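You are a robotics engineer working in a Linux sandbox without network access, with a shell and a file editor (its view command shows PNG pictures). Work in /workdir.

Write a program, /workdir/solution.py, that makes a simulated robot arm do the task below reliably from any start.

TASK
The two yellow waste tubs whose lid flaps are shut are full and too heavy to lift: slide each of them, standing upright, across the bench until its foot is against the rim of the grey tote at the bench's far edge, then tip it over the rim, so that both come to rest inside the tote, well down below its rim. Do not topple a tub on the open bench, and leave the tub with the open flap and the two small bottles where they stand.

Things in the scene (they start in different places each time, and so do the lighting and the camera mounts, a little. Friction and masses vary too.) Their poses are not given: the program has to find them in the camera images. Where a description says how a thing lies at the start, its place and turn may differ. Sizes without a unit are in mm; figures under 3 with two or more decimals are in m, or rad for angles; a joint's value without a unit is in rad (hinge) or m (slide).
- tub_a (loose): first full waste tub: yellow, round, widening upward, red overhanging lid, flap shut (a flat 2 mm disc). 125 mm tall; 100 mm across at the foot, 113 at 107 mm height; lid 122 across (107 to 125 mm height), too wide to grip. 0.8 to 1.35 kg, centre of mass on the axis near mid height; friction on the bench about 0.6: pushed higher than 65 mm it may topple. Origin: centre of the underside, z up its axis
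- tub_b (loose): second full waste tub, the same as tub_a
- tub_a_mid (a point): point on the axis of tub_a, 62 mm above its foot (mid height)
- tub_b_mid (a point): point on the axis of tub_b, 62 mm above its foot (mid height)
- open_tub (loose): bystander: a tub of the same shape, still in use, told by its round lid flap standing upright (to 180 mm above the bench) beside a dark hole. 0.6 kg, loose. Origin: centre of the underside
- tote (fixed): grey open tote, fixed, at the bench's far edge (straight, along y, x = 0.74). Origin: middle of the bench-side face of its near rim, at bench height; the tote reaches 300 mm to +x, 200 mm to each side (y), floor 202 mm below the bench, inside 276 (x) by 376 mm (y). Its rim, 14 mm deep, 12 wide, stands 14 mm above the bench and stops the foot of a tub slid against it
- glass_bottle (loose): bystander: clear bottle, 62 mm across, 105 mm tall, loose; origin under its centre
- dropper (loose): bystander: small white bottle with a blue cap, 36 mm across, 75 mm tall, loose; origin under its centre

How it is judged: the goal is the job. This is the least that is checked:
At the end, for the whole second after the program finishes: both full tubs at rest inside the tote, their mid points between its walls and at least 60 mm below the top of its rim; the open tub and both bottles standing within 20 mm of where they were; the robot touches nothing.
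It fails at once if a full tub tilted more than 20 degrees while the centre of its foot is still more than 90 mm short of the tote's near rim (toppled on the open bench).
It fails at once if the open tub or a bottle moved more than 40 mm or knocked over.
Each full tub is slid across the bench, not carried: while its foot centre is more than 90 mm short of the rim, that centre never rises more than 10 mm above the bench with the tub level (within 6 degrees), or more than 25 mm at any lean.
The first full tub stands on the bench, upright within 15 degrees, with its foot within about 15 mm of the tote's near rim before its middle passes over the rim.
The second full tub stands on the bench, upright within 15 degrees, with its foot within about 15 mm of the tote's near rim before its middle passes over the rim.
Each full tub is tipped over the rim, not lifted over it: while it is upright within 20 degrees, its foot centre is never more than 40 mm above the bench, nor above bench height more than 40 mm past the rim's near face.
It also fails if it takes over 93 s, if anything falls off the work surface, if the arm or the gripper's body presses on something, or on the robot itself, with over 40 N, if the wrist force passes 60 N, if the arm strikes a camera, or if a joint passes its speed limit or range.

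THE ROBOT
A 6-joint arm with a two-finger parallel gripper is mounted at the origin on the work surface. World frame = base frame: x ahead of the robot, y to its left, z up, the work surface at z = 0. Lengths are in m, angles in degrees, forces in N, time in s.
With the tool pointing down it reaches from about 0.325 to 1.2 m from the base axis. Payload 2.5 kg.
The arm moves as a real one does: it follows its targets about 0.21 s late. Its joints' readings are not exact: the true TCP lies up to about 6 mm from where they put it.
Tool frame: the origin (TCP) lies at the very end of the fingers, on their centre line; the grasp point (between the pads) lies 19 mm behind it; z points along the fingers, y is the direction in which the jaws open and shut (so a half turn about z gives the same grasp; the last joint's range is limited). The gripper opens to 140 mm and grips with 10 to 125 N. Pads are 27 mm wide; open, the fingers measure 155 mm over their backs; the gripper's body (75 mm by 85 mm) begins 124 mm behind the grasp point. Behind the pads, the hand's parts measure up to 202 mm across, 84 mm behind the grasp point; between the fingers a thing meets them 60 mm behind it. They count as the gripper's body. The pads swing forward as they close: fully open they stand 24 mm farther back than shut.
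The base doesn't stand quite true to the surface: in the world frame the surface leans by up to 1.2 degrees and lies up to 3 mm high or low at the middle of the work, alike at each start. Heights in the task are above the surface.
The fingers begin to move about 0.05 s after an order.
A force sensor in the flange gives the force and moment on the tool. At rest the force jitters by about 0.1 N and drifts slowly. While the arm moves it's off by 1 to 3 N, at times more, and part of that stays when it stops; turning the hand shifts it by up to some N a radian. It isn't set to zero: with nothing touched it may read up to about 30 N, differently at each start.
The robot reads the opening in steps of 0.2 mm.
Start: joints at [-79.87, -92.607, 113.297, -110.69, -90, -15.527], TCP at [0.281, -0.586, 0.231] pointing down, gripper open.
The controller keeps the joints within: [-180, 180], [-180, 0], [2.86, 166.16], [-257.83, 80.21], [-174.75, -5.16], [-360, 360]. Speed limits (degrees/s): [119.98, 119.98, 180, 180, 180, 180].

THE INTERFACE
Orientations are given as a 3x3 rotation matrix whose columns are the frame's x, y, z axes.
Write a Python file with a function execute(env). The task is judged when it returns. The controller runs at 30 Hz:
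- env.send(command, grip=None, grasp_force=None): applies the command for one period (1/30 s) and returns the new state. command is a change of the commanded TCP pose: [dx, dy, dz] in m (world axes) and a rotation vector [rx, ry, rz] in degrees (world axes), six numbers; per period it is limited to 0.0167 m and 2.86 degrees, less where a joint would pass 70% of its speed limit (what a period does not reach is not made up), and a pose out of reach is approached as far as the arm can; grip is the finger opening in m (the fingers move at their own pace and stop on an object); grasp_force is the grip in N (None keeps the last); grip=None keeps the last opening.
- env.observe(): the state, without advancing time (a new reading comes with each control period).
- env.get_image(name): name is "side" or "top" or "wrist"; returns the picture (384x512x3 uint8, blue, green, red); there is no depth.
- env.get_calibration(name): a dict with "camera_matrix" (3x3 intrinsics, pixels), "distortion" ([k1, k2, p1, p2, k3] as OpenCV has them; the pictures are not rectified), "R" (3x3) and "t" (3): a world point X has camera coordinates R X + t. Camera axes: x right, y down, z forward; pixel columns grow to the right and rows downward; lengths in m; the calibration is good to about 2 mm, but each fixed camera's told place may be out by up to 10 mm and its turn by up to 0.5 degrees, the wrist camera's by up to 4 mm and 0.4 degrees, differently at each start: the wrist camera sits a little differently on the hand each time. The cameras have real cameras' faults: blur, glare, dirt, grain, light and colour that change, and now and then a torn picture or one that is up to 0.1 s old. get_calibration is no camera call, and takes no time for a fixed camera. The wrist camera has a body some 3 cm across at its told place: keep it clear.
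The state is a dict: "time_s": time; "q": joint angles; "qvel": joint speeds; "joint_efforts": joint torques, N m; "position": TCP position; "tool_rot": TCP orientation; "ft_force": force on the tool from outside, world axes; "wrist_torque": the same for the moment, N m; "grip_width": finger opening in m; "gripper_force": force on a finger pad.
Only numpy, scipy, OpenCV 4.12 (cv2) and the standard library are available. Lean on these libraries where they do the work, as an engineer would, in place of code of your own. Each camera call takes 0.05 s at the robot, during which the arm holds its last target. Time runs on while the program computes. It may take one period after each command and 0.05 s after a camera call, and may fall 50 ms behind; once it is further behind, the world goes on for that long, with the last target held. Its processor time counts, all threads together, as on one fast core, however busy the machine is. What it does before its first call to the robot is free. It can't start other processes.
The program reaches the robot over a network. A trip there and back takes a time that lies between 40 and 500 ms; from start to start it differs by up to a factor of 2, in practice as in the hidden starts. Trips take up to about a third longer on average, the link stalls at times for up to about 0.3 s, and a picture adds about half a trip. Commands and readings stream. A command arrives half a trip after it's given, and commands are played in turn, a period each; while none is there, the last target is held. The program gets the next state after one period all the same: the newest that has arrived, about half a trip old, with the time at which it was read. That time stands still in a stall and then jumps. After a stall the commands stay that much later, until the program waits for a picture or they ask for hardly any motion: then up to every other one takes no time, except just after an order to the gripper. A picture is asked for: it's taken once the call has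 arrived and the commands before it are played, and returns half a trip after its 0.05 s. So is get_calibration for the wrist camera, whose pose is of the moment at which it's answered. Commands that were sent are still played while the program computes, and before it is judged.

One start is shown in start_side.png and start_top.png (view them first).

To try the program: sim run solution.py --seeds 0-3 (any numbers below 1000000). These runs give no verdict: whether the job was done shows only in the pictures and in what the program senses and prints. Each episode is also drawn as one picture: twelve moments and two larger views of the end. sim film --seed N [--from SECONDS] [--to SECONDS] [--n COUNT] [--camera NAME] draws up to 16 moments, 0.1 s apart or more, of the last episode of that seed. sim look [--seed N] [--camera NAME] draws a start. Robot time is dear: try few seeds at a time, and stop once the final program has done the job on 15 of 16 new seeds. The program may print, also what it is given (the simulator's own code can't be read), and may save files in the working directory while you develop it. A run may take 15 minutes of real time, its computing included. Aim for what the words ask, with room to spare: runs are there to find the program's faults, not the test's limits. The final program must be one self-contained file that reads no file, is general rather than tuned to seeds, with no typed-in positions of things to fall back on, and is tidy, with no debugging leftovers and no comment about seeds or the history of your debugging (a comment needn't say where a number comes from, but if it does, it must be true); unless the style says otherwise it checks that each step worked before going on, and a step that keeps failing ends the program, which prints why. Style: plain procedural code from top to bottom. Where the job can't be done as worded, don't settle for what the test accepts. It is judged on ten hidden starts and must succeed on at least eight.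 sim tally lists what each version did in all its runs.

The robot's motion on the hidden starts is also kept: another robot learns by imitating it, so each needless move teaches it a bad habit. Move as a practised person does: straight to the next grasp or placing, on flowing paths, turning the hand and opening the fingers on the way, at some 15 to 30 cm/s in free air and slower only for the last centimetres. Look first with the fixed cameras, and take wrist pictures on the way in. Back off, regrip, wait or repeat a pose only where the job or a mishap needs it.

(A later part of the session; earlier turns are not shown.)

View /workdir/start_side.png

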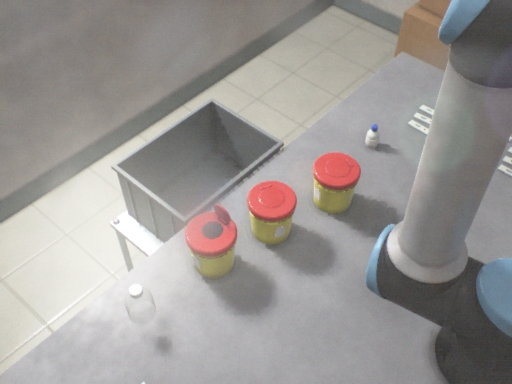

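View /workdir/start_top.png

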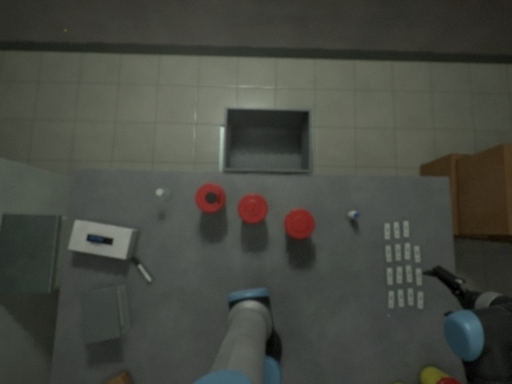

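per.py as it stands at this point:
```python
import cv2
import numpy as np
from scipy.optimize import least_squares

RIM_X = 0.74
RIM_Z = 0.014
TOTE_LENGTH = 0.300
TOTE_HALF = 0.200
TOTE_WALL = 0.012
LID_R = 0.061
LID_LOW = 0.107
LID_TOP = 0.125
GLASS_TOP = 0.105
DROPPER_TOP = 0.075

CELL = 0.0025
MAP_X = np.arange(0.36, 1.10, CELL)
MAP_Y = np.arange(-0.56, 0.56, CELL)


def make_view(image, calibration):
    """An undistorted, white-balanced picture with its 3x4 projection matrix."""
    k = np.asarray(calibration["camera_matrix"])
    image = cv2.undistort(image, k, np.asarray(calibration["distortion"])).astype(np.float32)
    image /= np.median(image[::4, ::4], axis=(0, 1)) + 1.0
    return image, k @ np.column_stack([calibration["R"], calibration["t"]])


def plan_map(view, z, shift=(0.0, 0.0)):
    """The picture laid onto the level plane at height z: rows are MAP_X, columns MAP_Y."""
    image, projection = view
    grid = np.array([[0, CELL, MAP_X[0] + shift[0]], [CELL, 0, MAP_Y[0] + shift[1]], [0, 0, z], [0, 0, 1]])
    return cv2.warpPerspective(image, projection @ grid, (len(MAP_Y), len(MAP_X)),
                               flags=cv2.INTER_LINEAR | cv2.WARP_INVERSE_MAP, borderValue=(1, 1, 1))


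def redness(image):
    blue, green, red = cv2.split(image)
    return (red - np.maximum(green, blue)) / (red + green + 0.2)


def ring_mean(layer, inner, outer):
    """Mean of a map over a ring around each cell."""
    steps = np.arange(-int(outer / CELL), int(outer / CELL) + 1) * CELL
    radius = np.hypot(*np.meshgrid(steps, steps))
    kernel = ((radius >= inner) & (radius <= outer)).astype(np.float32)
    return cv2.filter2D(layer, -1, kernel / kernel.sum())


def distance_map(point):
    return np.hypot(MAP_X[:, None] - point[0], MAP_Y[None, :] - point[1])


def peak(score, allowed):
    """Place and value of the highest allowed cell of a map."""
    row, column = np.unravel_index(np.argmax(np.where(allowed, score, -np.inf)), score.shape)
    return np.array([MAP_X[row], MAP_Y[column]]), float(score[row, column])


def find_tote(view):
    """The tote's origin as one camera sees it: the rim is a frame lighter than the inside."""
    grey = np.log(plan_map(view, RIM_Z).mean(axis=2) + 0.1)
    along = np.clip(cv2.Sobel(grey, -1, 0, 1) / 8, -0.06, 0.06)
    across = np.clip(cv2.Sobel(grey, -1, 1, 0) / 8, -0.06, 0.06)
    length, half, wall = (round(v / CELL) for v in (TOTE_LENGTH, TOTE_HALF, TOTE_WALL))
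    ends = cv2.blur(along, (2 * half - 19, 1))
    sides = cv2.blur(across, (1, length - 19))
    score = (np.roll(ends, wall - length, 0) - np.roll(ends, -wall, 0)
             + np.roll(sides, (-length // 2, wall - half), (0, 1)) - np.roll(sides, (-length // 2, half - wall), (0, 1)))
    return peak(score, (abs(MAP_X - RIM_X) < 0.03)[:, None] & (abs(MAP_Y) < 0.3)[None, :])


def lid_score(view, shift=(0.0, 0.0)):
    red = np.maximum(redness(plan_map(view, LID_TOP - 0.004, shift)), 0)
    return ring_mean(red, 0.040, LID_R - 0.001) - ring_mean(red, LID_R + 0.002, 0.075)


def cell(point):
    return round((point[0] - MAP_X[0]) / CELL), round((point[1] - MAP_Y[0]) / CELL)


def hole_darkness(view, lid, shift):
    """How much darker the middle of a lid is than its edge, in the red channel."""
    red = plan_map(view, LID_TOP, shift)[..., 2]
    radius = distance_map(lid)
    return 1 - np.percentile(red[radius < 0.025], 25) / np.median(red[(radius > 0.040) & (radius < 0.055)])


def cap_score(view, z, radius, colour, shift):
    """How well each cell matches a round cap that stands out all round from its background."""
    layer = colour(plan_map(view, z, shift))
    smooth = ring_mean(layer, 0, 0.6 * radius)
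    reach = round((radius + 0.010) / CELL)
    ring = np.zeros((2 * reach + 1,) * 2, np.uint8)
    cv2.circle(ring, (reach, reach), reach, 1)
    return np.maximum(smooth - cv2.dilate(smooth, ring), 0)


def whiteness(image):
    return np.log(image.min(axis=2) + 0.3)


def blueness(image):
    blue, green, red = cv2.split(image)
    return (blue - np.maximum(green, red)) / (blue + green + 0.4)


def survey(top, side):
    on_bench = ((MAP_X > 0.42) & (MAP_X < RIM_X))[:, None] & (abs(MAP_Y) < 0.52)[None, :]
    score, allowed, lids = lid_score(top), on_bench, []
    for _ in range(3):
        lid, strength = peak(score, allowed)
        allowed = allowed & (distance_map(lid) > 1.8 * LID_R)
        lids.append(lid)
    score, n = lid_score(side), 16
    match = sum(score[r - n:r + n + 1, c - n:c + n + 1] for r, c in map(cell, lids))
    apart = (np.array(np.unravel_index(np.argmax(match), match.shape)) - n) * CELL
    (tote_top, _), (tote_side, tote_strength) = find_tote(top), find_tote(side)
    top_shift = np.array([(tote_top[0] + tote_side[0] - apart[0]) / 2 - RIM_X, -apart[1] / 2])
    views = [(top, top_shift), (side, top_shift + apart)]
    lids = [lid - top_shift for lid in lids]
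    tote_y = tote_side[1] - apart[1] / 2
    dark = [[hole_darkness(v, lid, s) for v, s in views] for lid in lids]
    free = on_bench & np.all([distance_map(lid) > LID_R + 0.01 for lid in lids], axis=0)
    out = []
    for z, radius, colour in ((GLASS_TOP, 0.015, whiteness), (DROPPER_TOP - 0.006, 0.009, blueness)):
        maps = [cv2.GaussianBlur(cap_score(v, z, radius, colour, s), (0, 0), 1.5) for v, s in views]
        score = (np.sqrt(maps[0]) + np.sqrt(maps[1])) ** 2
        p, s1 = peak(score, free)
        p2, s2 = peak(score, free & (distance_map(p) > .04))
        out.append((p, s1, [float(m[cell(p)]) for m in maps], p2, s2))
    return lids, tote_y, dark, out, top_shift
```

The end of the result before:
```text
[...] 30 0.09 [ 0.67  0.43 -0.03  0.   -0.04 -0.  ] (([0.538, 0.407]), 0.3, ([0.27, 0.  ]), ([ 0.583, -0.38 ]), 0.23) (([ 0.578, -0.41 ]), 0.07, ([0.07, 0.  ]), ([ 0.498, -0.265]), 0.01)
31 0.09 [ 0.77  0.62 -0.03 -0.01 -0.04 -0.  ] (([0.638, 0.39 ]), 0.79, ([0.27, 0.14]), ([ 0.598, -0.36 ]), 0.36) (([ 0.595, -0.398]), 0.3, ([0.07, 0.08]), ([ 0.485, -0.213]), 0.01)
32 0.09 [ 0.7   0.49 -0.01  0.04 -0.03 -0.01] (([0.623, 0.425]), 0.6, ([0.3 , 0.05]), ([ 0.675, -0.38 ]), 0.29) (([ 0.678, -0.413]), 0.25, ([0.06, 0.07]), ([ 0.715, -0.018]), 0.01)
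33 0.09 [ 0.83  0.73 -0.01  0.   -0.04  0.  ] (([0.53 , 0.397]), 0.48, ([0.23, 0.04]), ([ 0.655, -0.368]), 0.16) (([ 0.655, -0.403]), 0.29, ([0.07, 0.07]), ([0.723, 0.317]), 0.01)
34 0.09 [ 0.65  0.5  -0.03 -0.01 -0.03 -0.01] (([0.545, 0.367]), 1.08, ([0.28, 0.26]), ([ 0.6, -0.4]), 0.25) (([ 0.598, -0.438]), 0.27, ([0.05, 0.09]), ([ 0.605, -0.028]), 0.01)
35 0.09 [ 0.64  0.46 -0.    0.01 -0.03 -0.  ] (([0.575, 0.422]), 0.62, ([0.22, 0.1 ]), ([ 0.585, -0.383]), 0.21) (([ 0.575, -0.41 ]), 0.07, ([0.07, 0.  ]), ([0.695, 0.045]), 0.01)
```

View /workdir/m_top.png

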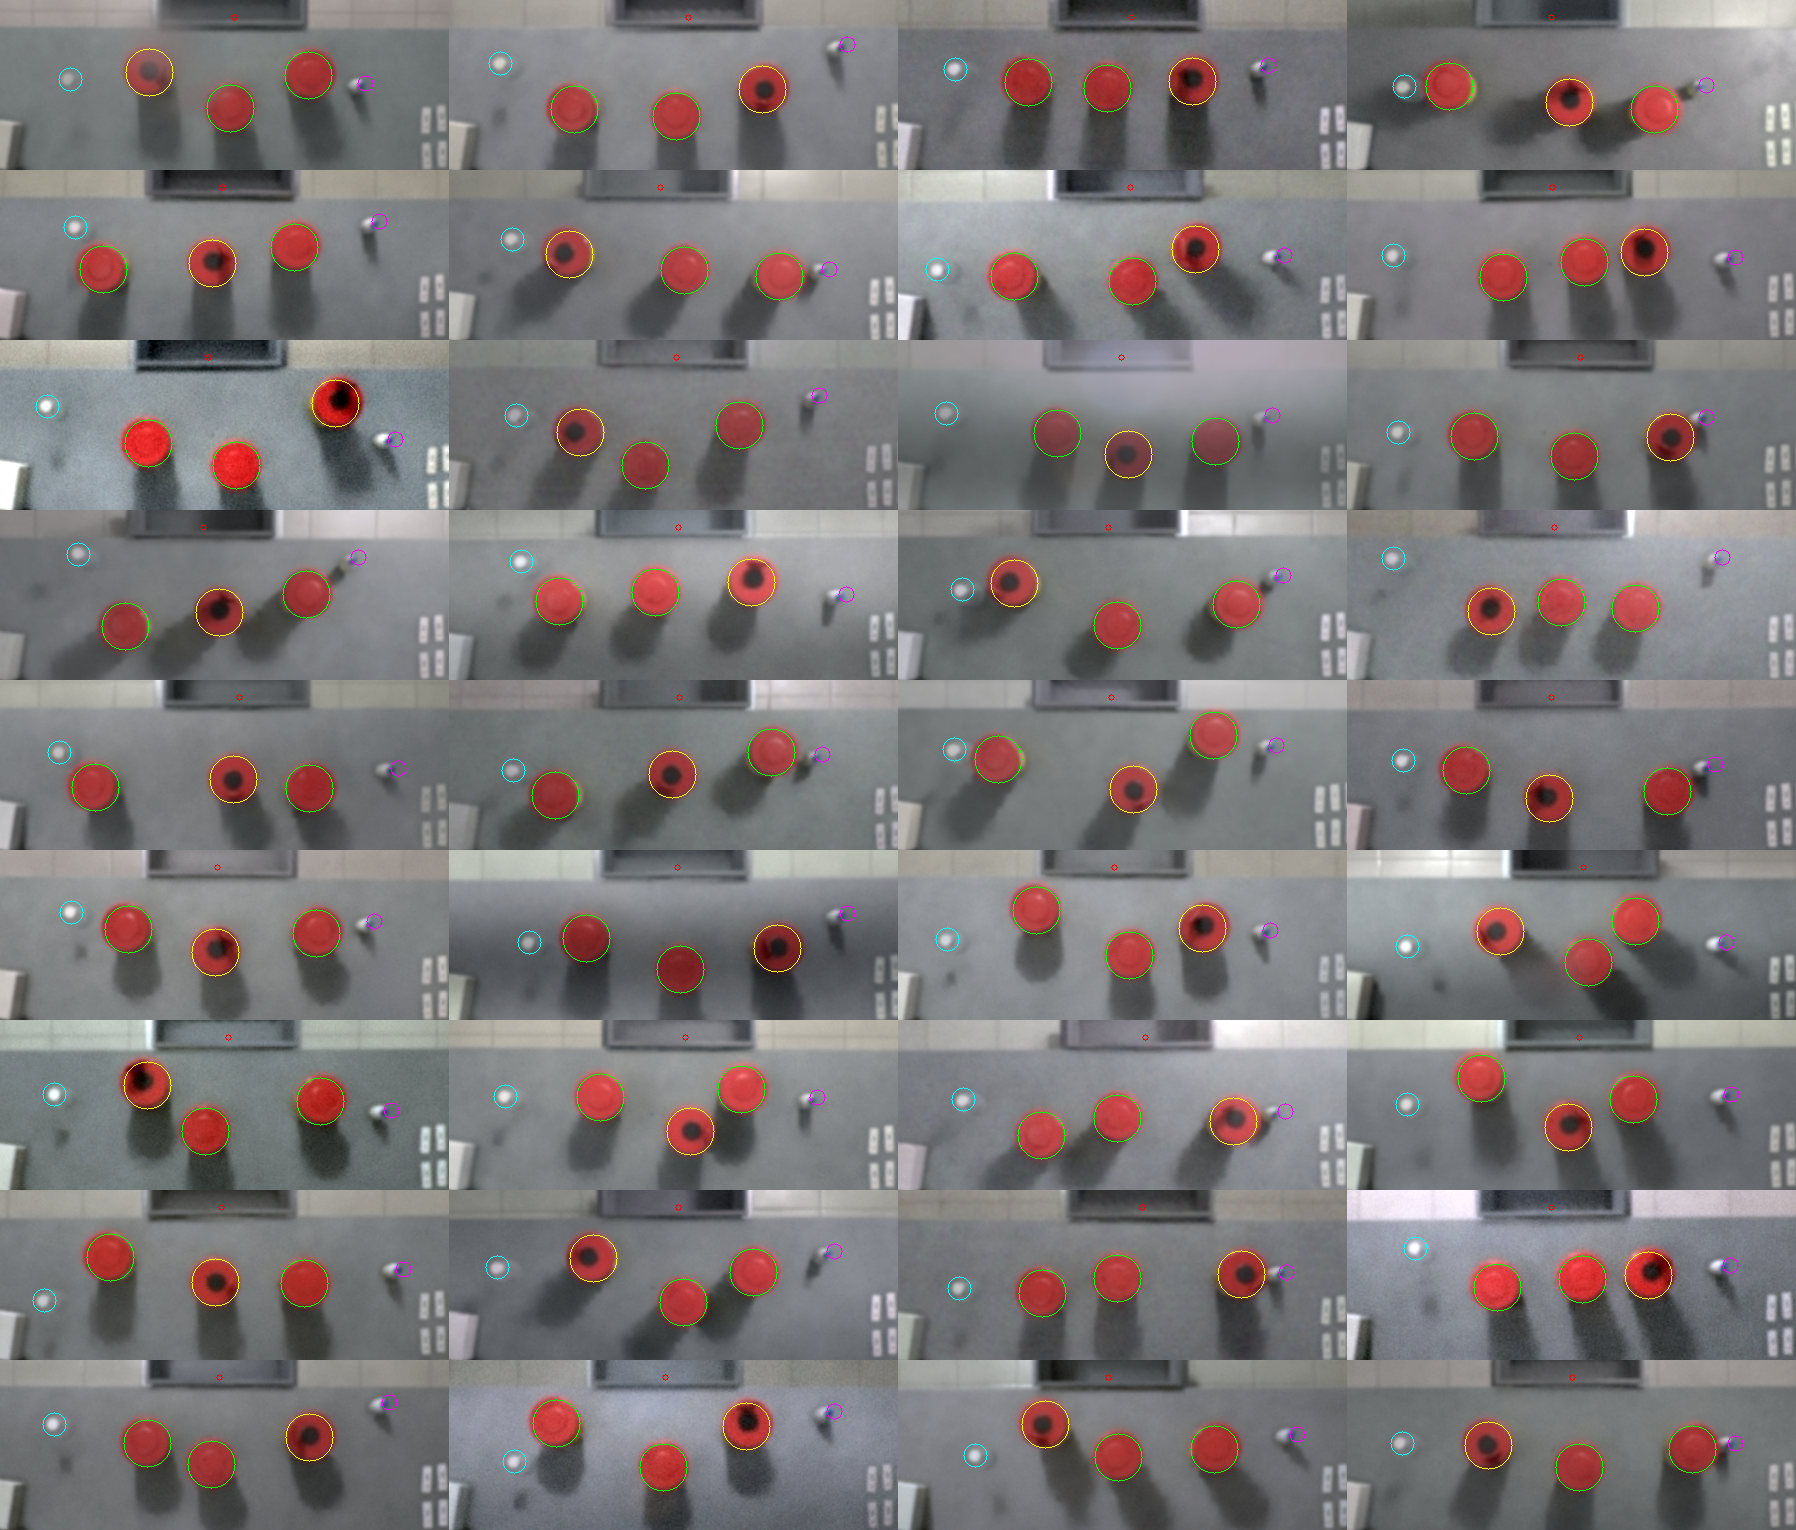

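```bash
cd /workdir; cat > solution.py <<'E'
"""Slide the two full waste tubs to the tote's rim and tip them in.

The half-open fingers form a fork that cradles a tub low on its wall and steers it along a planned
curve until the rim stops it. The fork then rises to just under the lid and rolls the tub over the rim.

A hand pose is (x, y, z, heading, lean): the TCP, the direction in which the fork faces and the angle
by which the hand leans back from the vertical. Lengths are in m, angles in rad, forces in N.
"""
from math import comb

import cv2
import numpy as np
from scipy.optimize import least_squares
from scipy.spatial.transform import Rotation

# The scene
RIM_X = 0.74
RIM_Z = 0.014
TOTE_LENGTH = 0.300
TOTE_HALF = 0.200
TOTE_WALL = 0.012
FOOT_R = 0.050
WALL_SLOPE = 0.0065 / 0.107
LID_R = 0.061
LID_LOW = 0.107
LID_TOP = 0.125
FLAP_R, FLAP_TOP = 0.050, 0.180
GLASS_R, GLASS_TOP = 0.031, 0.105
DROPPER_R, DROPPER_TOP = 0.018, 0.075
STOP_X = RIM_X - FOOT_R - WALL_SLOPE * RIM_Z  # axis of a tub that stands against the rim

# The hand
FORK = 0.060
PAD_HALF = 0.0135
LEAN = np.radians(15)
WRIST_LENGTH = 0.36
WRIST_MIN_REACH = 0.25
# Its cross-sections when opened to FORK: distance behind the TCP, half thickness, half width
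HAND = np.array([[0.000, 0.014, 0.038], [0.035, 0.014, 0.040], [0.060, 0.016, 0.052], [0.085, 0.019, 0.062],
                 [0.120, 0.020, 0.064], [0.150, 0.038, 0.066]])

# The motion
PERIOD = 1 / 30
SLIDE_Z = 0.034
TIP_Z = 0.090
TRAVEL_Z = 0.210
STAND_OFF = 0.014
TIP_ANGLE = np.radians(60)
AIR_SPEED, SLIDE_SPEED, MEET_SPEED, CREEP_SPEED, TIP_SPEED = 0.30, 0.13, 0.06, 0.018, 0.10
ACCELERATION = 0.6
TURN_RATE = np.radians(60)
RIM_DOUBT = 0.012
RIM_FORCE = 16.0
MAX_FORCE = 35.0
ATTEMPTS = 3

# Plan-view maps of the bench and the tote
CELL = 0.0025
MAP_X = np.arange(0.36, 1.10, CELL)
MAP_Y = np.arange(-0.56, 0.56, CELL)
ON_BENCH = ((MAP_X > 0.42) & (MAP_X < RIM_X))[:, None] & (abs(MAP_Y) < 0.52)[None, :]
MIN_LID_SCORE = 0.08


class Failure(Exception):
    """A step that cannot be completed."""


# ---------------------------------------------------------------- seeing

def make_view(image, calibration):
    """An undistorted, white-balanced picture with its 3x4 projection matrix."""
    k = np.asarray(calibration["camera_matrix"])
    image = cv2.undistort(image, k, np.asarray(calibration["distortion"])).astype(np.float32)
    image /= np.median(image[::4, ::4], axis=(0, 1)) + 1.0
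    return image, k @ np.column_stack([calibration["R"], calibration["t"]])


def take_view(env, camera):
    return make_view(env.get_image(camera), env.get_calibration(camera))


def plan_map(view, z, shift=(0.0, 0.0)):
    """The picture laid onto the level plane at height z: rows are MAP_X, columns MAP_Y."""
    image, projection = view
    grid = np.array([[0, CELL, MAP_X[0] + shift[0]], [CELL, 0, MAP_Y[0] + shift[1]], [0, 0, z], [0, 0, 1]])
    return cv2.warpPerspective(image, projection @ grid, (len(MAP_Y), len(MAP_X)),
                               flags=cv2.INTER_LINEAR | cv2.WARP_INVERSE_MAP, borderValue=(1, 1, 1))


def cell(point):
    return round((point[0] - MAP_X[0]) / CELL), round((point[1] - MAP_Y[0]) / CELL)


def distance_map(point):
    return np.hypot(MAP_X[:, None] - point[0], MAP_Y[None, :] - point[1])


def ring_mean(layer, inner, outer):
    """Mean of a map over a ring around each cell."""
    steps = np.arange(-int(outer / CELL), int(outer / CELL) + 1) * CELL
    radius = np.hypot(*np.meshgrid(steps, steps))
    kernel = ((radius >= inner) & (radius <= outer)).astype(np.float32)
    return cv2.filter2D(layer, -1, kernel / kernel.sum())


def peak(score, allowed):
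    """Place and value of the highest allowed cell of a map."""
    row, column = np.unravel_index(np.argmax(np.where(allowed, score, -np.inf)), score.shape)
    return np.array([MAP_X[row], MAP_Y[column]]), float(score[row, column])


def redness(image):
    blue, green, red = cv2.split(image)
    return np.maximum(red - np.maximum(green, blue), 0) / (red + green + 0.2)


def blueness(image):
    blue, green, red = cv2.split(image)
    return np.maximum(blue - np.maximum(green, red), -0.02) / (blue + green + 0.4)


def whiteness(image):
    return np.log(image.min(axis=2) + 0.3)


def lid_score(view):
    """How well each cell matches the centre of a standing tub's red lid."""
    red = redness(plan_map(view, LID_TOP - 0.004))
    return ring_mean(red, 0.040, LID_R - 0.001) - ring_mean(red, LID_R + 0.002, 0.075)


def hole_darkness(view, shift, lid):
    """How much darker the middle of a lid is than its edge, in the red channel."""
    red = plan_map(view, LID_TOP, shift)[..., 2]
    radius = distance_map(lid)
    return 1 - np.percentile(red[radius < 0.025], 25) / np.median(red[(radius > 0.040) & (radius < 0.055)])


def find_tote(view):
    """The tote's origin as one camera sees it: the rim is a frame lighter than the inside."""
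    grey = np.log(plan_map(view, RIM_Z).mean(axis=2) + 0.1)
    length, half, wall = (round(size / CELL) for size in (TOTE_LENGTH, TOTE_HALF, TOTE_WALL))
    ends = cv2.blur(np.clip(cv2.Sobel(grey, -1, 0, 1), -0.5, 0.5), (2 * half - 19, 1))
    sides = cv2.blur(np.clip(cv2.Sobel(grey, -1, 1, 0), -0.5, 0.5), (1, length - 19))
    sides = np.roll(sides, -length // 2, 0)
    score = (np.roll(ends, wall - length, 0) - np.roll(ends, -wall, 0)
             + np.roll(sides, wall - half, 1) - np.roll(sides, half - wall, 1))
    origin, strength = peak(score, (abs(MAP_X - RIM_X) < 0.03)[:, None] & (abs(MAP_Y) < 0.3)[None, :])
    if strength < 0.7:
        raise Failure("the tote is not in sight")
    return origin


def find_cap(views, z, radius, colour, allowed):
    """The round cap that stands out best from its background, preferably in both cameras."""
    reach = round((radius + 0.010) / CELL)
    ring = cv2.circle(np.zeros((2 * reach + 1,) * 2, np.uint8), (reach, reach), reach, 1)
    score = 0
    for view, shift in views:
        layer = ring_mean(colour(plan_map(view, z, shift)), 0, 0.6 * radius)
        score += np.sqrt(cv2.GaussianBlur(np.maximum(layer - cv2.dilate(layer, ring), 0), (0, 0), 1.5))
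    place, strength = peak(score, allowed)
    if strength < 0.12:
        raise Failure("a bottle is not in sight")
    return place


def read_scene(top, side):
    """The full tubs, the bystanders as upright cylinders (x, y, radius, height), and the tote's y."""
    score, allowed, lids = lid_score(top), ON_BENCH, []
    for _ in range(3):
        lid, strength = peak(score, allowed)
        if strength < MIN_LID_SCORE:
            raise Failure("fewer than three tubs are in sight")
        allowed = allowed & (distance_map(lid) > 1.8 * LID_R)
        lids.append(lid)

    # Each camera sees the scene a little shifted: match them on the lids, and anchor x on the rim.
    score, n = lid_score(side), 16
    match = sum(score[row - n:row + n + 1, column - n:column + n + 1] for row, column in map(cell, lids))
    apart = (np.array(np.unravel_index(np.argmax(match), match.shape)) - n) * CELL
    tote_top, tote_side = find_tote(top), find_tote(side)
    shift = np.array([(tote_top[0] + tote_side[0] - apart[0]) / 2 - RIM_X, -apart[1] / 2])
    views = [(top, shift), (side, shift + apart)]
    lids = np.array(lids) - shift

    darkness = np.array([np.mean([hole_darkness(*view, lid) for view in views]) for lid in lids])
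    order = np.argsort(darkness)
    if darkness[order[2]] - darkness[order[1]] < 0.12:
        raise Failure("the open tub cannot be told from the full ones")
    open_tub = lids[order[2]]

    free = ON_BENCH & np.all([distance_map(lid) > LID_R + 0.01 for lid in lids], axis=0)
    dropper = find_cap(views, DROPPER_TOP - 0.006, 0.009, blueness, free)
    glass = find_cap(views, GLASS_TOP, 0.015, whiteness, free & (distance_map(dropper) > 0.06))
    bystanders = np.array([[*open_tub, LID_R, LID_TOP], [*open_tub, FLAP_R, FLAP_TOP],
                           [*glass, GLASS_R, GLASS_TOP], [*dropper, DROPPER_R, DROPPER_TOP]])
    return lids[order[:2]], bystanders, tote_side[1] - apart[1] / 2


def survey(env):
    for _ in range(2 * ATTEMPTS):
        try:
            return read_scene(take_view(env, "top"), take_view(env, "side"))
        except Failure as failure:
            reason = failure
    raise reason


def find_standing_tub(view, guess, reach):
    """The axis of a tub standing within reach of the guess in a wrist view, or None."""
    place, strength = peak(lid_score(view), distance_map(guess) < reach)
    return place if strength > 0.15 else None


# ---------------------------------------------------------------- planning

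def bezier(points, count):
    """Points along the Bezier curves whose control points run along the second-last axis."""
    points = np.asarray(points)
    degree, t = points.shape[-2] - 1, np.linspace(0, 1, count)
    return np.column_stack([comb(degree, i) * t ** i * (1 - t) ** (degree - i) for i in range(degree + 1)]) @ points


def direction(heading):
    return np.stack([np.cos(heading), np.sin(heading)], axis=-1)


def fork_distance(z):
    """How far behind a tub's axis the TCP is when both fingertips touch its wall at height z."""
    return np.sqrt((FOOT_R + WALL_SLOPE * z) ** 2 - (FORK / 2) ** 2) + PAD_HALF * np.cos(LEAN)


def fork_pose(tub, heading, z, gap=0.0):
    """Hand poses with the fork a gap short of tubs at the given places."""
    xy = tub - np.asarray(fork_distance(z) + gap)[..., None] * direction(heading)
    return np.stack(np.broadcast_arrays(xy[..., 0], xy[..., 1], z, heading, LEAN), axis=-1)


def hand_clearance(poses, cylinder):
    """Distance from the hand at each pose to an upright cylinder."""
    x, y, radius, height = cylinder
    dx, dy, cos, sin = x - poses[..., 0], y - poses[..., 1], np.cos(poses[..., 3]), np.sin(poses[..., 3])
    ahead, aside = dx * cos + dy * sin, abs(dy * cos - dx * sin)
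    least = np.inf
    for back, thickness, width in HAND:
        level = np.hypot(np.maximum(abs(ahead + back * np.sin(LEAN)) - thickness, 0),
                         np.maximum(aside - width, 0)) - radius
        above = poses[..., 2] + (back * np.cos(LEAN) - thickness * np.sin(LEAN) - height)
        least = np.minimum(least, np.where(above > 0, np.hypot(np.maximum(level, 0), above), level))
    return least


def slide_curve(tub, shape, count):
    """Places and headings of a tub along slides of the given shapes.

    A shape is (lane at the rim, first heading, last heading, first handle, last handle, tipping heading),
    with the handles of the cubic curve as shares of the distance to go.
    """
    lane, first, last, first_handle, last_handle = np.moveaxis(shape, -1, 0)[:5]
    end = np.stack([np.full_like(lane, max(STOP_X, tub[0] + 0.002)), lane], axis=-1)
    span = np.linalg.norm(end - tub, axis=-1)
    points = np.stack([np.broadcast_to(tub, end.shape), tub + (span * first_handle)[..., None] * direction(first),
                       end - (span * last_handle)[..., None] * direction(last), end], axis=-2)
    tangent = bezier(np.diff(points, axis=-2), count)
    return bezier(points, count), np.arctan2(tangent[..., 1], tangent[..., 0])


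def rate_slides(tub, shapes, cylinders, tote_y):
    """Cost and least clearance of each slide: short, gently curved, square to the rim and clear of things."""
    places, headings = slide_curve(tub, shapes, 12)
    tipping = shapes[:, 5]
    poses = np.concatenate([
        fork_pose(places[:, :1], headings[:, :1], SLIDE_Z, STAND_OFF),
        fork_pose(places, headings, SLIDE_Z),
        fork_pose(places[:, -1:], tipping[:, None], TIP_Z - 0.02, STAND_OFF)], axis=1).astype(np.float32)
    cost, least = 0, np.inf
    for cylinder in cylinders:
        gaps = np.linalg.norm(places - cylinder[:2], axis=-1) - LID_R - cylinder[2]
        room = np.minimum(hand_clearance(poses, cylinder).min(axis=1), (gaps.min(axis=1) + np.maximum(0.025 - gaps[:, 0], 0)))
        cost += 600 * np.maximum(0.030 - room, 0) ** 2
        least = np.minimum(least, room)
    steps = np.linalg.norm(np.diff(places, axis=1), axis=-1)
    turns = np.diff(headings, axis=1)
    wrist = poses[..., :2] - WRIST_LENGTH * np.sin(LEAN) * direction(poses[..., 3])
    cost += steps.sum(axis=1) + 0.003 * (turns ** 2 / (steps + 0.002)).sum(axis=1)
    cost += 0.08 * shapes[:, 2] ** 2 + 0.8 * tipping ** 2 + 0.01 * abs(shapes[:, 1])
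    cost += 200 * np.maximum(abs(shapes[:, 0] - tote_y) - 0.090, 0) ** 2
    cost += 20 * np.maximum(WRIST_MIN_REACH + 0.02 - np.linalg.norm(wrist, axis=-1).min(axis=1), 0)
    cost += 20 * np.maximum(places[:, :-1, 0] - places[:, -1:, 0] + 0.02 * np.minimum(abs(places[:, :-1, 1] - places[:, -1:, 1]) / 0.08, 1), 0).max(axis=1)
    return cost, least


def plan_slide(tub, cylinders, tote_y, other_lane):
    """The best slide for one tub, away from the other tub's lane: (cost, clearance, shape)."""
    low = np.array([tote_y - 0.12, -1.8, -0.8, 0.15, 0.15, -0.5])
    high = np.array([tote_y + 0.12, 1.8, 0.8, 0.9, 0.9, 0.5])
    random = np.random.default_rng(0)
    shapes = random.uniform(low, high, (900, 6))
    for spread in (0.15, 0.10, 0.06, 0.04, 0.02, 0.01, 0.0):
        cost, room = rate_slides(tub, shapes, cylinders, tote_y)
        cost += 25 * np.maximum(0.17 - abs(shapes[:, 0] - other_lane), 0) ** 2
        best = np.argsort(cost)[:10]
        result = cost[best[0]], room[best[0]], shapes[best[0]]
        jitter = random.normal(0, spread, (250, 6)) * (high - low)
        shapes = np.vstack([shapes[best], np.clip(np.repeat(shapes[best], 25, axis=0) + jitter, low, high)])
    return result


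def plan_job(tubs, bystanders, tote_y):
    """Both tubs with their slides, in the better order; each takes the side of the tote nearer to it."""
    options = []
    for first, second in (tubs, tubs[::-1]):
        kept_lane = tote_y + np.sign(second[1] - first[1]) * 0.09
        one = plan_slide(first, np.vstack([bystanders, [*second, LID_R, LID_TOP]]), tote_y, kept_lane)
        two = plan_slide(second, bystanders, tote_y, one[2][0])
        options.append((one[0] + two[0] + 0.1 * first[1], [(first, one), (second, two)]))
    return min(options, key=lambda option: option[0])[1]
E
cat > a4.py <<'E'
import pickle,glob,time,sys
from solution import *
np.set_printoptions(precision=3,suppress=True,linewidth=200)
D=[pickle.load(open(f,'rb')) for f in sorted(glob.glob('data/p_*'))]
M=[]
for i,d in enumerate(D):
    V=[make_view(d[n],d[n+'_cal']) for n in ('top','side')]
    tubs,by,ty=read_scene(*V)
    t=time.process_time(); job=plan_job(tubs,by,ty); t=time.process_time()-t
    print(i,'%.2f'%t,by[2,:2],by[3,:2],*['| %.2f %3.0f lane %4.0f %s'%(c,r*1000,(s[0]-ty)*1000,np.degrees(s[[1,2,5]]).round()) for tub,(c,r,s) in job])
    o=np.full((170,448,3),255,'u1'); P=lambda p:cell(p)[::-1]
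    for c in by: cv2.circle(o,P(c),round(c[2]/CELL),(0,0,0),1)
    cv2.line(o,P((.74,ty-.2)),P((.74,ty+.2)),(0,0,0),2)
    for (tub,(c,r,s)),col in zip(job,((0,0,255),(255,0,0))):
        pl,h=slide_curve(tub,s,12)
        for k in (0,-1): cv2.circle(o,P(pl[k]),24,col,1)
        for p,hh,f in zip(pl,h,fork_pose(pl,h,SLIDE_Z)):
            cv2.circle(o,P(p),1,col,-1); n=direction(hh+np.pi/2)*.04; cv2.line(o,P(f[:2]+n),P(f[:2]-n),(0,160,0),1)
    M.append(o[::-1,::-1])
cv2.imwrite('m_top.png',np.vstack([np.hstack(M[i:i+4]) for i in range(0,36,4)]))
E
OMP_NUM_THREADS=1 python a4.py
```

View /workdir/m_top.png

```text
0 0.11 [0.585 0.385] [ 0.575 -0.353] | 0.18  28 lane  -97 [39. 23.  2.] | 0.19  33 lane   64 [15.  9. -0.]
1 0.11 [0.625 0.432] [ 0.673 -0.435] | 0.25  29 lane  -50 [-19. -11.  -4.] | 0.31 109 lane   95 [-51. -19.   0.]
2 0.11 [0.61  0.417] [ 0.62  -0.365] | 0.27  29 lane  -22 [-38. -16.  -7.] | 0.31  32 lane   99 [-63. -23.  -0.]
3 0.12 [0.568 0.417] [ 0.57  -0.338] | 0.62  25 lane -115 [41. 35. 29.] | 0.61   8 lane   92 [-21. -46.   1.]
4 0.11 [0.638 0.372] [ 0.655 -0.388] | 0.19  28 lane  -98 [48. 16.  9.] | 0.57  26 lane  112 [-54. -34. -27.]
5 0.11 [0.613 0.402] [ 0.538 -0.393] | 0.23  48 lane   62 [43. 18.  0.] | 0.31  30 lane  -93 [50. 22.  1.]
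6 0.11 [0.535 0.462] [ 0.57  -0.405] | 0.30  29 lane   93 [-52. -20.   1.] | 0.26  29 lane  -28 [ -0. -11.  -5.]
7 0.11 [0.57  0.445] [ 0.565 -0.41 ] | 0.14  29 lane  -78 [ 2. -0.  0.] | 0.18 186 lane   91 [-9. -6. -0.]
8 0.11 [0.618 0.442] [ 0.535 -0.428] | 0.22  95 lane  -77 [ 0. -1. -0.] | 0.18 173 lane   92 [-19. -10.  -0.]
9 0.11 [0.595 0.392] [ 0.645 -0.365] | 0.15  91 lane  -91 [33. 13. -0.] | 0.22  39 lane   79 [ 0.  0. -0.]
10 0.11 [0.6  0.44] [ 0.595 -0.375] | 0.27  25 lane  -93 [50. 22. -7.] | 0.17  29 lane   93 [-29. -12.  -3.]
11 0.11 [0.553 0.432] [ 0.59  -0.338] | 0.23  46 lane  -68 [-21. -10.  -0.] | 0.26  39 lane   94 [-52. -20.   0.]
12 0.12 [0.673 0.365] [ 0.665 -0.335] | 0.54  26 lane -111 [55. 35. 29.] | 0.24  30 lane   92 [-26. -12.  -1.]
13 0.12 [0.655 0.38 ] [ 0.573 -0.433] | 0.21  30 lane  -43 [-47. -20.  -3.] | 0.32  37 lane   96 [-62. -23.   0.]
14 0.12 [0.585 0.4  ] [ 0.62  -0.403] | 0.31  30 lane  -92 [65. 22. -1.] | 0.23  51 lane   66 [26. 10.  0.]
15 0.12 [0.663 0.445] [ 0.665 -0.378] | 0.22  28 lane   36 [25. 10.  7.] | 0.25 138 lane  -97 [37. 15. -0.]
16 0.12 [0.603 0.412] [ 0.563 -0.435] | 0.25  28 lane  -98 [24. 17. 12.] | 0.53  27 lane  106 [-57. -31. -21.]
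17 0.12 [0.558 0.4  ] [ 0.598 -0.373] | 0.28  28 lane  -97 [40. 33. 13.] | 0.55  24 lane  111 [-47. -29. -23.]
18 0.12 [0.61 0.42] [ 0.62  -0.385] | 0.54  14 lane -110 [ 88.  33. -13.] | 0.63   6 lane   92 [-39. -32.  -1.]
19 0.12 [0.583 0.42 ] [ 0.573 -0.36 ] | 0.30  28 lane  -93 [51. 18.  2.] | 0.22  26 lane   93 [-47. -20.   1.]
20 0.12 [0.628 0.382] [ 0.605 -0.375] | 0.30  28 lane -101 [60. 23. 14.] | 0.31  27 lane  102 [-51. -28. -17.]
21 0.12 [0.553 0.36 ] [ 0.625 -0.435] | 0.22  66 lane  -71 [-16.  -8.  -0.] | 0.26  27 lane   93 [-20. -34.   1.]
22 0.12 [0.56  0.437] [ 0.583 -0.37 ] | 0.18  33 lane  -73 [-10.  -6.  -0.] | 0.17  85 lane   94 [-74. -29.  -0.]
23 0.12 [0.543 0.41 ] [ 0.553 -0.388] | 0.11  27 lane  -91 [26. 17. -3.] | 0.22  29 lane   64 [21. 11. -0.]
24 0.12 [0.598 0.425] [ 0.558 -0.418] | 0.21  53 lane  -92 [63. 22. -1.] | 0.20  29 lane   60 [-4.  9.  0.]
25 0.12 [0.593 0.42 ] [ 0.59 -0.36] | 0.17  24 lane  -96 [ 31.  20. -11.] | 0.20  28 lane   95 [-59. -21.  -5.]
26 0.12 [0.588 0.397] [ 0.555 -0.408] | 0.24  30 lane  -61 [-26. -20.   1.] | 0.29 108 lane   94 [-45. -16.   0.]
27 0.12 [0.573 0.41 ] [ 0.598 -0.4  ] | 0.13  30 lane  -94 [24. 12.  4.] | 0.41  26 lane  105 [-81. -34. -24.]
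28 0.12 [0.508 0.45 ] [ 0.585 -0.448] | 0.26  28 lane -101 [44. 18. 12.] | 0.46  26 lane  109 [-77. -31. -23.]
29 0.12 [0.59 0.44] [ 0.63  -0.403] | 0.18  28 lane  -93 [45. 19. -3.] | 0.22  33 lane   65 [22. 11.  0.]
30 0.12 [0.538 0.407] [ 0.578 -0.41 ] | 0.23  29 lane  -59 [-26. -24.  -1.] | 0.26  57 lane   94 [-51. -18.  -0.]
31 0.12 [0.638 0.39 ] [ 0.595 -0.398] | 0.13  42 lane  -79 [ 0. -1. -0.] | 0.16 133 lane   92 [-17.  -8.  -0.]
32 0.12 [0.623 0.425] [ 0.678 -0.413] | 0.21  39 lane  -66 [-27. -12.  -1.] | 0.17 110 lane   93 [-43. -16.  -0.]
33 0.12 [0.53  0.397] [ 0.655 -0.403] | 0.20  30 lane  -64 [-21. -11.  -2.] | 0.29  25 lane   93 [-103.  -25.   -0.]
34 0.12 [0.545 0.367] [ 0.598 -0.438] | 0.26  29 lane   20 [14. 14.  3.] | 0.33  81 lane  -99 [58. 21. -0.]
35 0.12 [0.575 0.422] [ 0.575 -0.41 ] | 0.21  30 lane   67 [28. 12.  0.] | 0.34  27 lane  -93 [23. 35. -1.]
```

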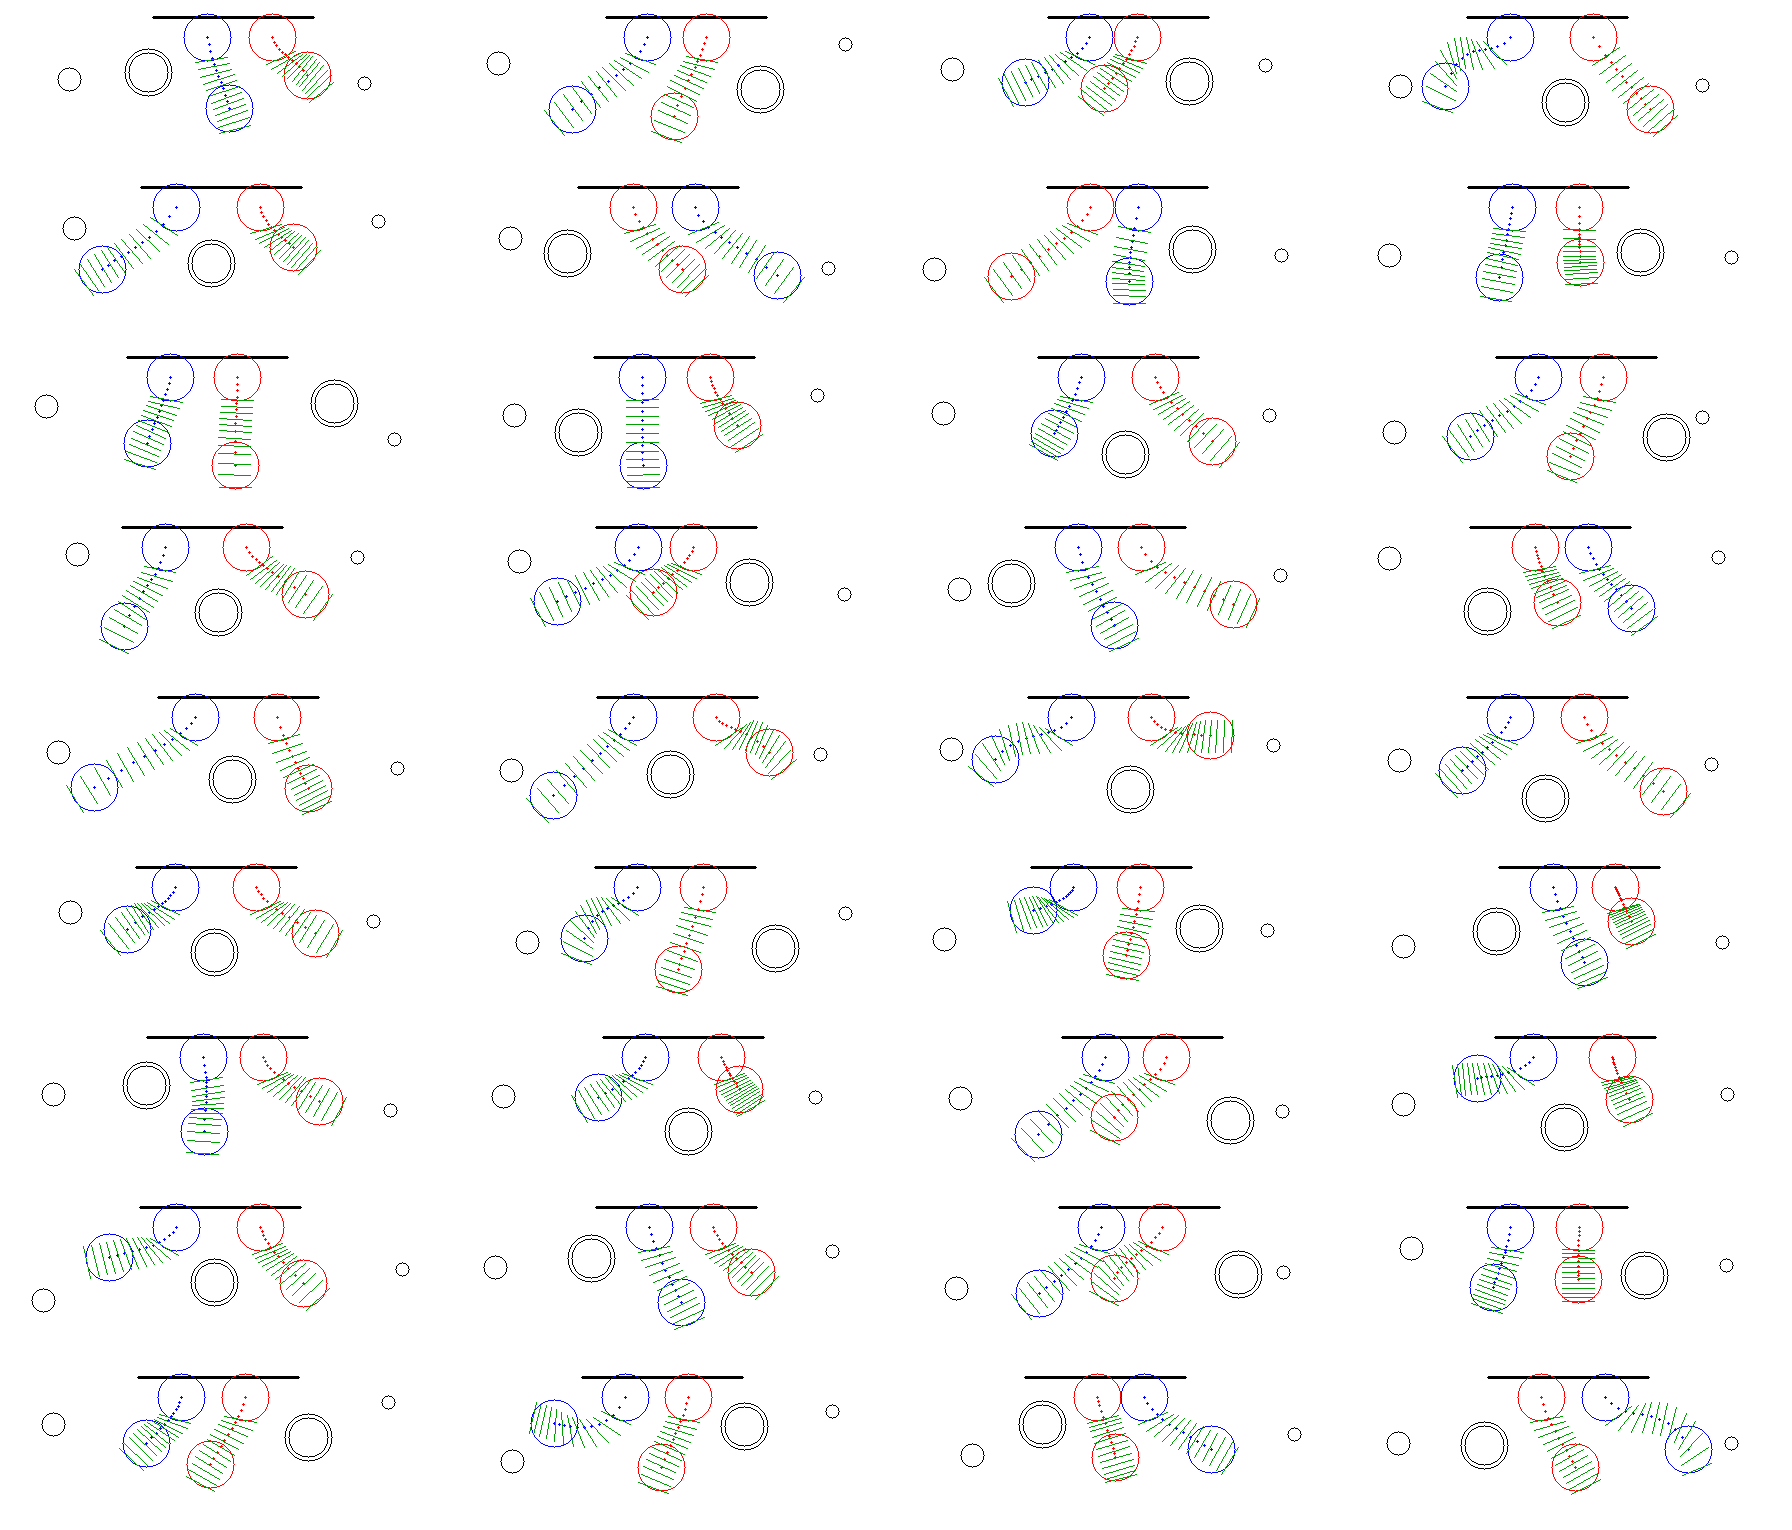

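```bash
cd /workdir; sed -i 's/cost += 600 \* np.maximum(0.030 - room, 0) \*\* 2/cost += 1200 * np.maximum(0.023 - room, 0) ** 2/' solution.py
cat >> solution.py <<'E'


# ---------------------------------------------------------------- moving

def orientation(pose):
    """The tool frame of a hand pose; its x axis, on the camera's side, faces the tub."""
    return Rotation.from_euler("ZYX", [pose[3], -pose[4], np.pi])


def read_pose(state):
    heading, pitch, _ = Rotation.from_matrix(state["tool_rot"]).as_euler("ZYX")
    return np.array([*state["position"], heading, -pitch])


def timed(path, top_speed):
    """One pose per period along a dense path, from rest to rest, within the limits of speed and acceleration."""
    change = np.diff(path, axis=0)
    shift, turn = np.linalg.norm(change[:, :3], axis=1), np.linalg.norm(change[:, 3:], axis=1)
    length = np.hypot(shift, 0.1 * turn) + 1e-7
    limit = length / np.maximum(np.maximum(shift / np.broadcast_to(top_speed, len(path))[1:], turn / TURN_RATE), 1e-6)
    bend = np.linalg.norm(np.diff(change[:, :3] / length[:, None], axis=0), axis=1) / length[1:]
    corner = np.sqrt(ACCELERATION / (bend + 1e-6))
    speed = np.concatenate([[0], np.minimum(np.minimum(limit[1:], limit[:-1]), corner), [0]])
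    for i in range(len(length)):
        speed[i + 1] = min(speed[i + 1], np.sqrt(speed[i] ** 2 + 2 * ACCELERATION * length[i]))
    for i in reversed(range(len(length))):
        speed[i] = min(speed[i], np.sqrt(speed[i + 1] ** 2 + 2 * ACCELERATION * length[i]))
    times = np.concatenate([[0], np.cumsum(2 * length / (speed[1:] + speed[:-1]))])
    ticks = np.arange(PERIOD, times[-1] + PERIOD, PERIOD)
    return np.column_stack([np.interp(ticks, times, column) for column in path.T])


def join(*pieces):
    """Paths that follow on from each other, as one."""
    return np.vstack([pieces[0]] + [piece[1:] for piece in pieces[1:]])


def step(env, pose, target):
    turn = (orientation(target) * orientation(pose).inv()).as_rotvec(degrees=True)
    return env.send(np.concatenate([target[:3] - pose[:3], turn]), grip=FORK, grasp_force=100)


def follow(env, path, speed, stop=None):
    """Run along a path until stop(state) holds; returns the last commanded pose and whether it stopped early."""
    pose = path[0]
    for target in timed(path, speed):
        state, pose = step(env, pose, target), target
        if stop and stop(state):
            return pose, True
    return pose, False


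def hold(env, seconds):
    for _ in range(round(seconds / PERIOD)):
        state = env.send(np.zeros(6))
    return state


def raised(pose, z):
    return np.array([pose[0], pose[1], z, pose[3], pose[4]])


def hover_over(env, pose, tub, heading):
    """Travel above everything to just behind a tub; returns the pose there."""
    hover = raised(fork_pose(tub, heading, SLIDE_Z, STAND_OFF + 0.025), TRAVEL_Z)
    return follow(env, bezier([pose, hover], 80), AIR_SPEED)[0]


def slide_to_rim(env, pose, tub, shape, tare):
    """Drop in behind a tub and slide it along its curve until the rim stops it.

    Returns the commanded pose and the place of the tub, or None for the place if no rim was felt.
    """
    places, headings = slide_curve(tub, shape, 80)
    behind = fork_pose(tub, headings[0], SLIDE_Z, STAND_OFF + 0.006)
    drop = join(bezier([pose, raised(behind, 0.06)], 40),
                bezier([raised(behind, 0.06), behind, fork_pose(tub, headings[0], SLIDE_Z, 0.006)], 20),
                bezier([fork_pose(tub, headings[0], SLIDE_Z, 0.006), fork_pose(tub, headings[0], SLIDE_Z)], 5))
    beyond = places[-1] + direction(headings[-1]) * (RIM_DOUBT + 0.008) / np.cos(headings[-1])
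    push = join(fork_pose(places, headings, SLIDE_Z), fork_pose(bezier([places[-1], beyond], 10), headings[-1], SLIDE_Z))
    tub_x = push[1:, 0] + fork_distance(SLIDE_Z) * np.cos(push[1:, 3])
    speed = np.concatenate([np.where(drop[:, 2] > SLIDE_Z + 0.004, 0.22, MEET_SPEED),
                            np.where(tub_x < STOP_X - RIM_DOUBT, SLIDE_SPEED, CREEP_SPEED)])

    def blocked(state):
        return np.linalg.norm(state["ft_force"] - tare) > RIM_FORCE

    pose, stopped = follow(env, join(drop, push), speed, blocked)
    felt = read_pose(env.observe())
    place = felt[:2] + fork_distance(SLIDE_Z) * direction(felt[3])
    print("stop", stopped, pose, felt, place, STOP_X)
    return pose, place if stopped and abs(place[0] - STOP_X) < 0.025 else None


def tip_over(env, pose, tub, heading, tare):
    """Ease off, rise to under the lid and carry the tub's back wall round the rim's edge; returns the pose."""
    eased = fork_pose(tub, pose[3], SLIDE_Z + 0.004, 0.010)
    touch = fork_pose(tub, heading, TIP_Z)
    rise = bezier([pose, eased, eased, fork_pose(tub, heading, TIP_Z - 0.010, 0.022),
                   fork_pose(tub, heading, TIP_Z, 0.016), touch], 40)
    behind, above = tub[0] - touch[0] - PAD_HALF + RIM_X - STOP_X, TIP_Z - RIM_Z
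    angle = np.linspace(0, TIP_ANGLE, 40)
    roll = np.tile(touch, (len(angle), 1))
    roll[:, 0] += behind * (1 - np.cos(angle)) + above * np.sin(angle)
    roll[:, 2] += behind * np.sin(angle) + above * (np.cos(angle) - 1)
    ahead = roll[-1] + [0.015, 0, 0.002, 0, 0]
    leave = bezier([roll[-1], ahead, raised(ahead, TRAVEL_Z)], 20)
    speed = np.concatenate([np.full(len(rise), 0.15), np.full(len(roll) - 1, TIP_SPEED), np.full(len(leave) - 1, 0.2)])

    def jammed(state):
        return state["position"][2] > TIP_Z - 0.02 and np.linalg.norm(state["ft_force"] - tare) > MAX_FORCE

    return follow(env, join(rise, roll, leave), speed, jammed)[0]


def execute(env):
    tubs, bystanders, tote_y = survey(env)
    pose = read_pose(env.observe())
    for tub, (_, room, shape) in plan_job(tubs, bystanders, tote_y):
        pose = hover_over(env, pose, tub, shape[1])
        tare = hold(env, 0.2)["ft_force"]
        seen = find_standing_tub(take_view(env, "wrist"), tub, 0.04)
        print(tub, seen, room, shape, tote_y, pose, read_pose(env.observe()))
        pose, place = slide_to_rim(env, pose, seen, shape, tare)
        if place is None:
            return
        pose = tip_over(env, pose, place, shape[5], tare)
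        hold(env, 0.2)
        take_view(env, "wrist")
    hold(env, 1.0)
    take_view(env, "wrist")
E
cat > wrap.py <<'E'


import pickle as _pk, time as _tm
np.set_printoptions(precision=4, suppress=True, linewidth=200)
_execute = execute
class _Log:
    def __init__(s, env): s.e=env; s.st=[]; s.im=[]; s.cmd=[]
    def send(s, c, **k):
        r=s.e.send(c, **k); s.st.append(r); s.cmd.append(np.array(c)); return r
    def observe(s): return s.e.observe()
    def get_image(s, n):
        r=s.e.get_image(n); s.im.append([n, r, None, len(s.st)]); return r
    def get_calibration(s, n):
        r=s.e.get_calibration(n)
        if s.im and s.im[-1][0]==n: s.im[-1][2]=r
        return r
def execute(env):
    l=_Log(env); s0=env.observe()
    try: _execute(l)
    finally:
        print('END %.2f'%env.observe()['time_s'])
        for _ in range(30): env.send(np.zeros(6))
        end={n:(env.get_image(n),env.get_calibration(n)) for n in ('top','side','wrist')}
        f='data/r_%d.pkl'%_tm.time_ns(); print(f)
        _pk.dump(dict(st=l.st,im=l.im,cmd=l.cmd,s0=s0,end=end),open(f,'wb'))
E
cat solution.py wrap.py > dev.py; sim run dev.py --seeds 0-0
```

```text
seed 0: stopped at 16.39 s: the force at the wrist passed 60 N (16.39 s, 0.23 s of it while the program computed)
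  peaks (forces smoothed over 0.04 s; joint_speed as a share of its limit): {'wrist_N': 60.64, 'joint_speed': 0.33}
  printed:
    [ 0.5962 -0.21  ] [ 0.595 -0.215] 0.022746194549881932 [-0.1179  0.7853  0.3998  0.3864  0.3118  0.0068] -0.025000000000011617 [ 0.5294 -0.2769  0.21    0.7853  0.2618] [ 0.5288 -0.2777  0.21    0.7804  0.2611]
    stop True [ 0.6448 -0.1366  0.034   0.3998  0.2618] [ 0.6395 -0.1384  0.0332  0.4011  0.2597] [ 0.6907 -0.1167] 0.6891495327102803
    [ 0.5137 -0.015 ] [ 0.5075 -0.02  ] 0.03079562470288037 [ 0.0426  0.2835  0.1646  0.3232  0.3393 -0.0016] -0.025000000000011617 [ 0.4229 -0.0415  0.21    0.2835  0.2618] [ 0.4237 -0.0417  0.21    0.2827  0.2618]
    stop True [0.6407 0.0345 0.034  0.1646 0.2618] [0.6352 0.0337 0.0333 0.1656 0.2599] [0.6901 0.0429] 0.6891495327102803
seed 0 drawn, picture: /workdir/pics/film_37_0.png
1 run
```

View /workdir/pics/film_37_0.png

```bash
cd /workdir; ls data/r_*; python -c "import matplotlib" ; sim film --seed 0 --from 6.5 --to 11 --n 16
```

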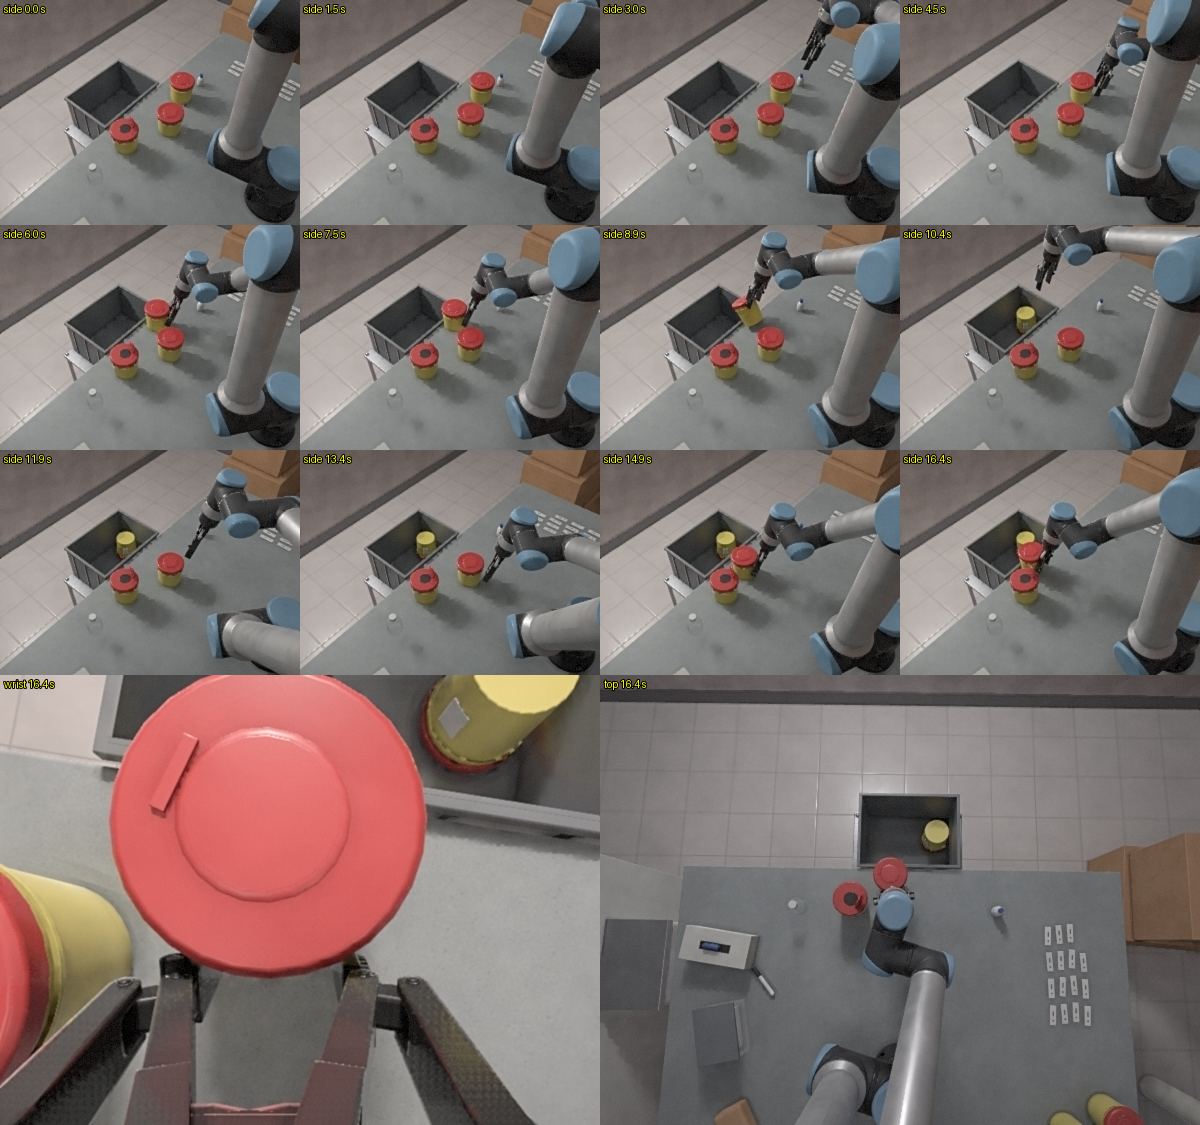

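```text
picture: /workdir/pics/part_0_0.png
ls: cannot access 'data/r_*': No such file or directory
Traceback (most recent call last):
  File "<string>", line 1, in <module>
    import matplotlib
ModuleNotFoundError: No module named 'matplotlib'
```

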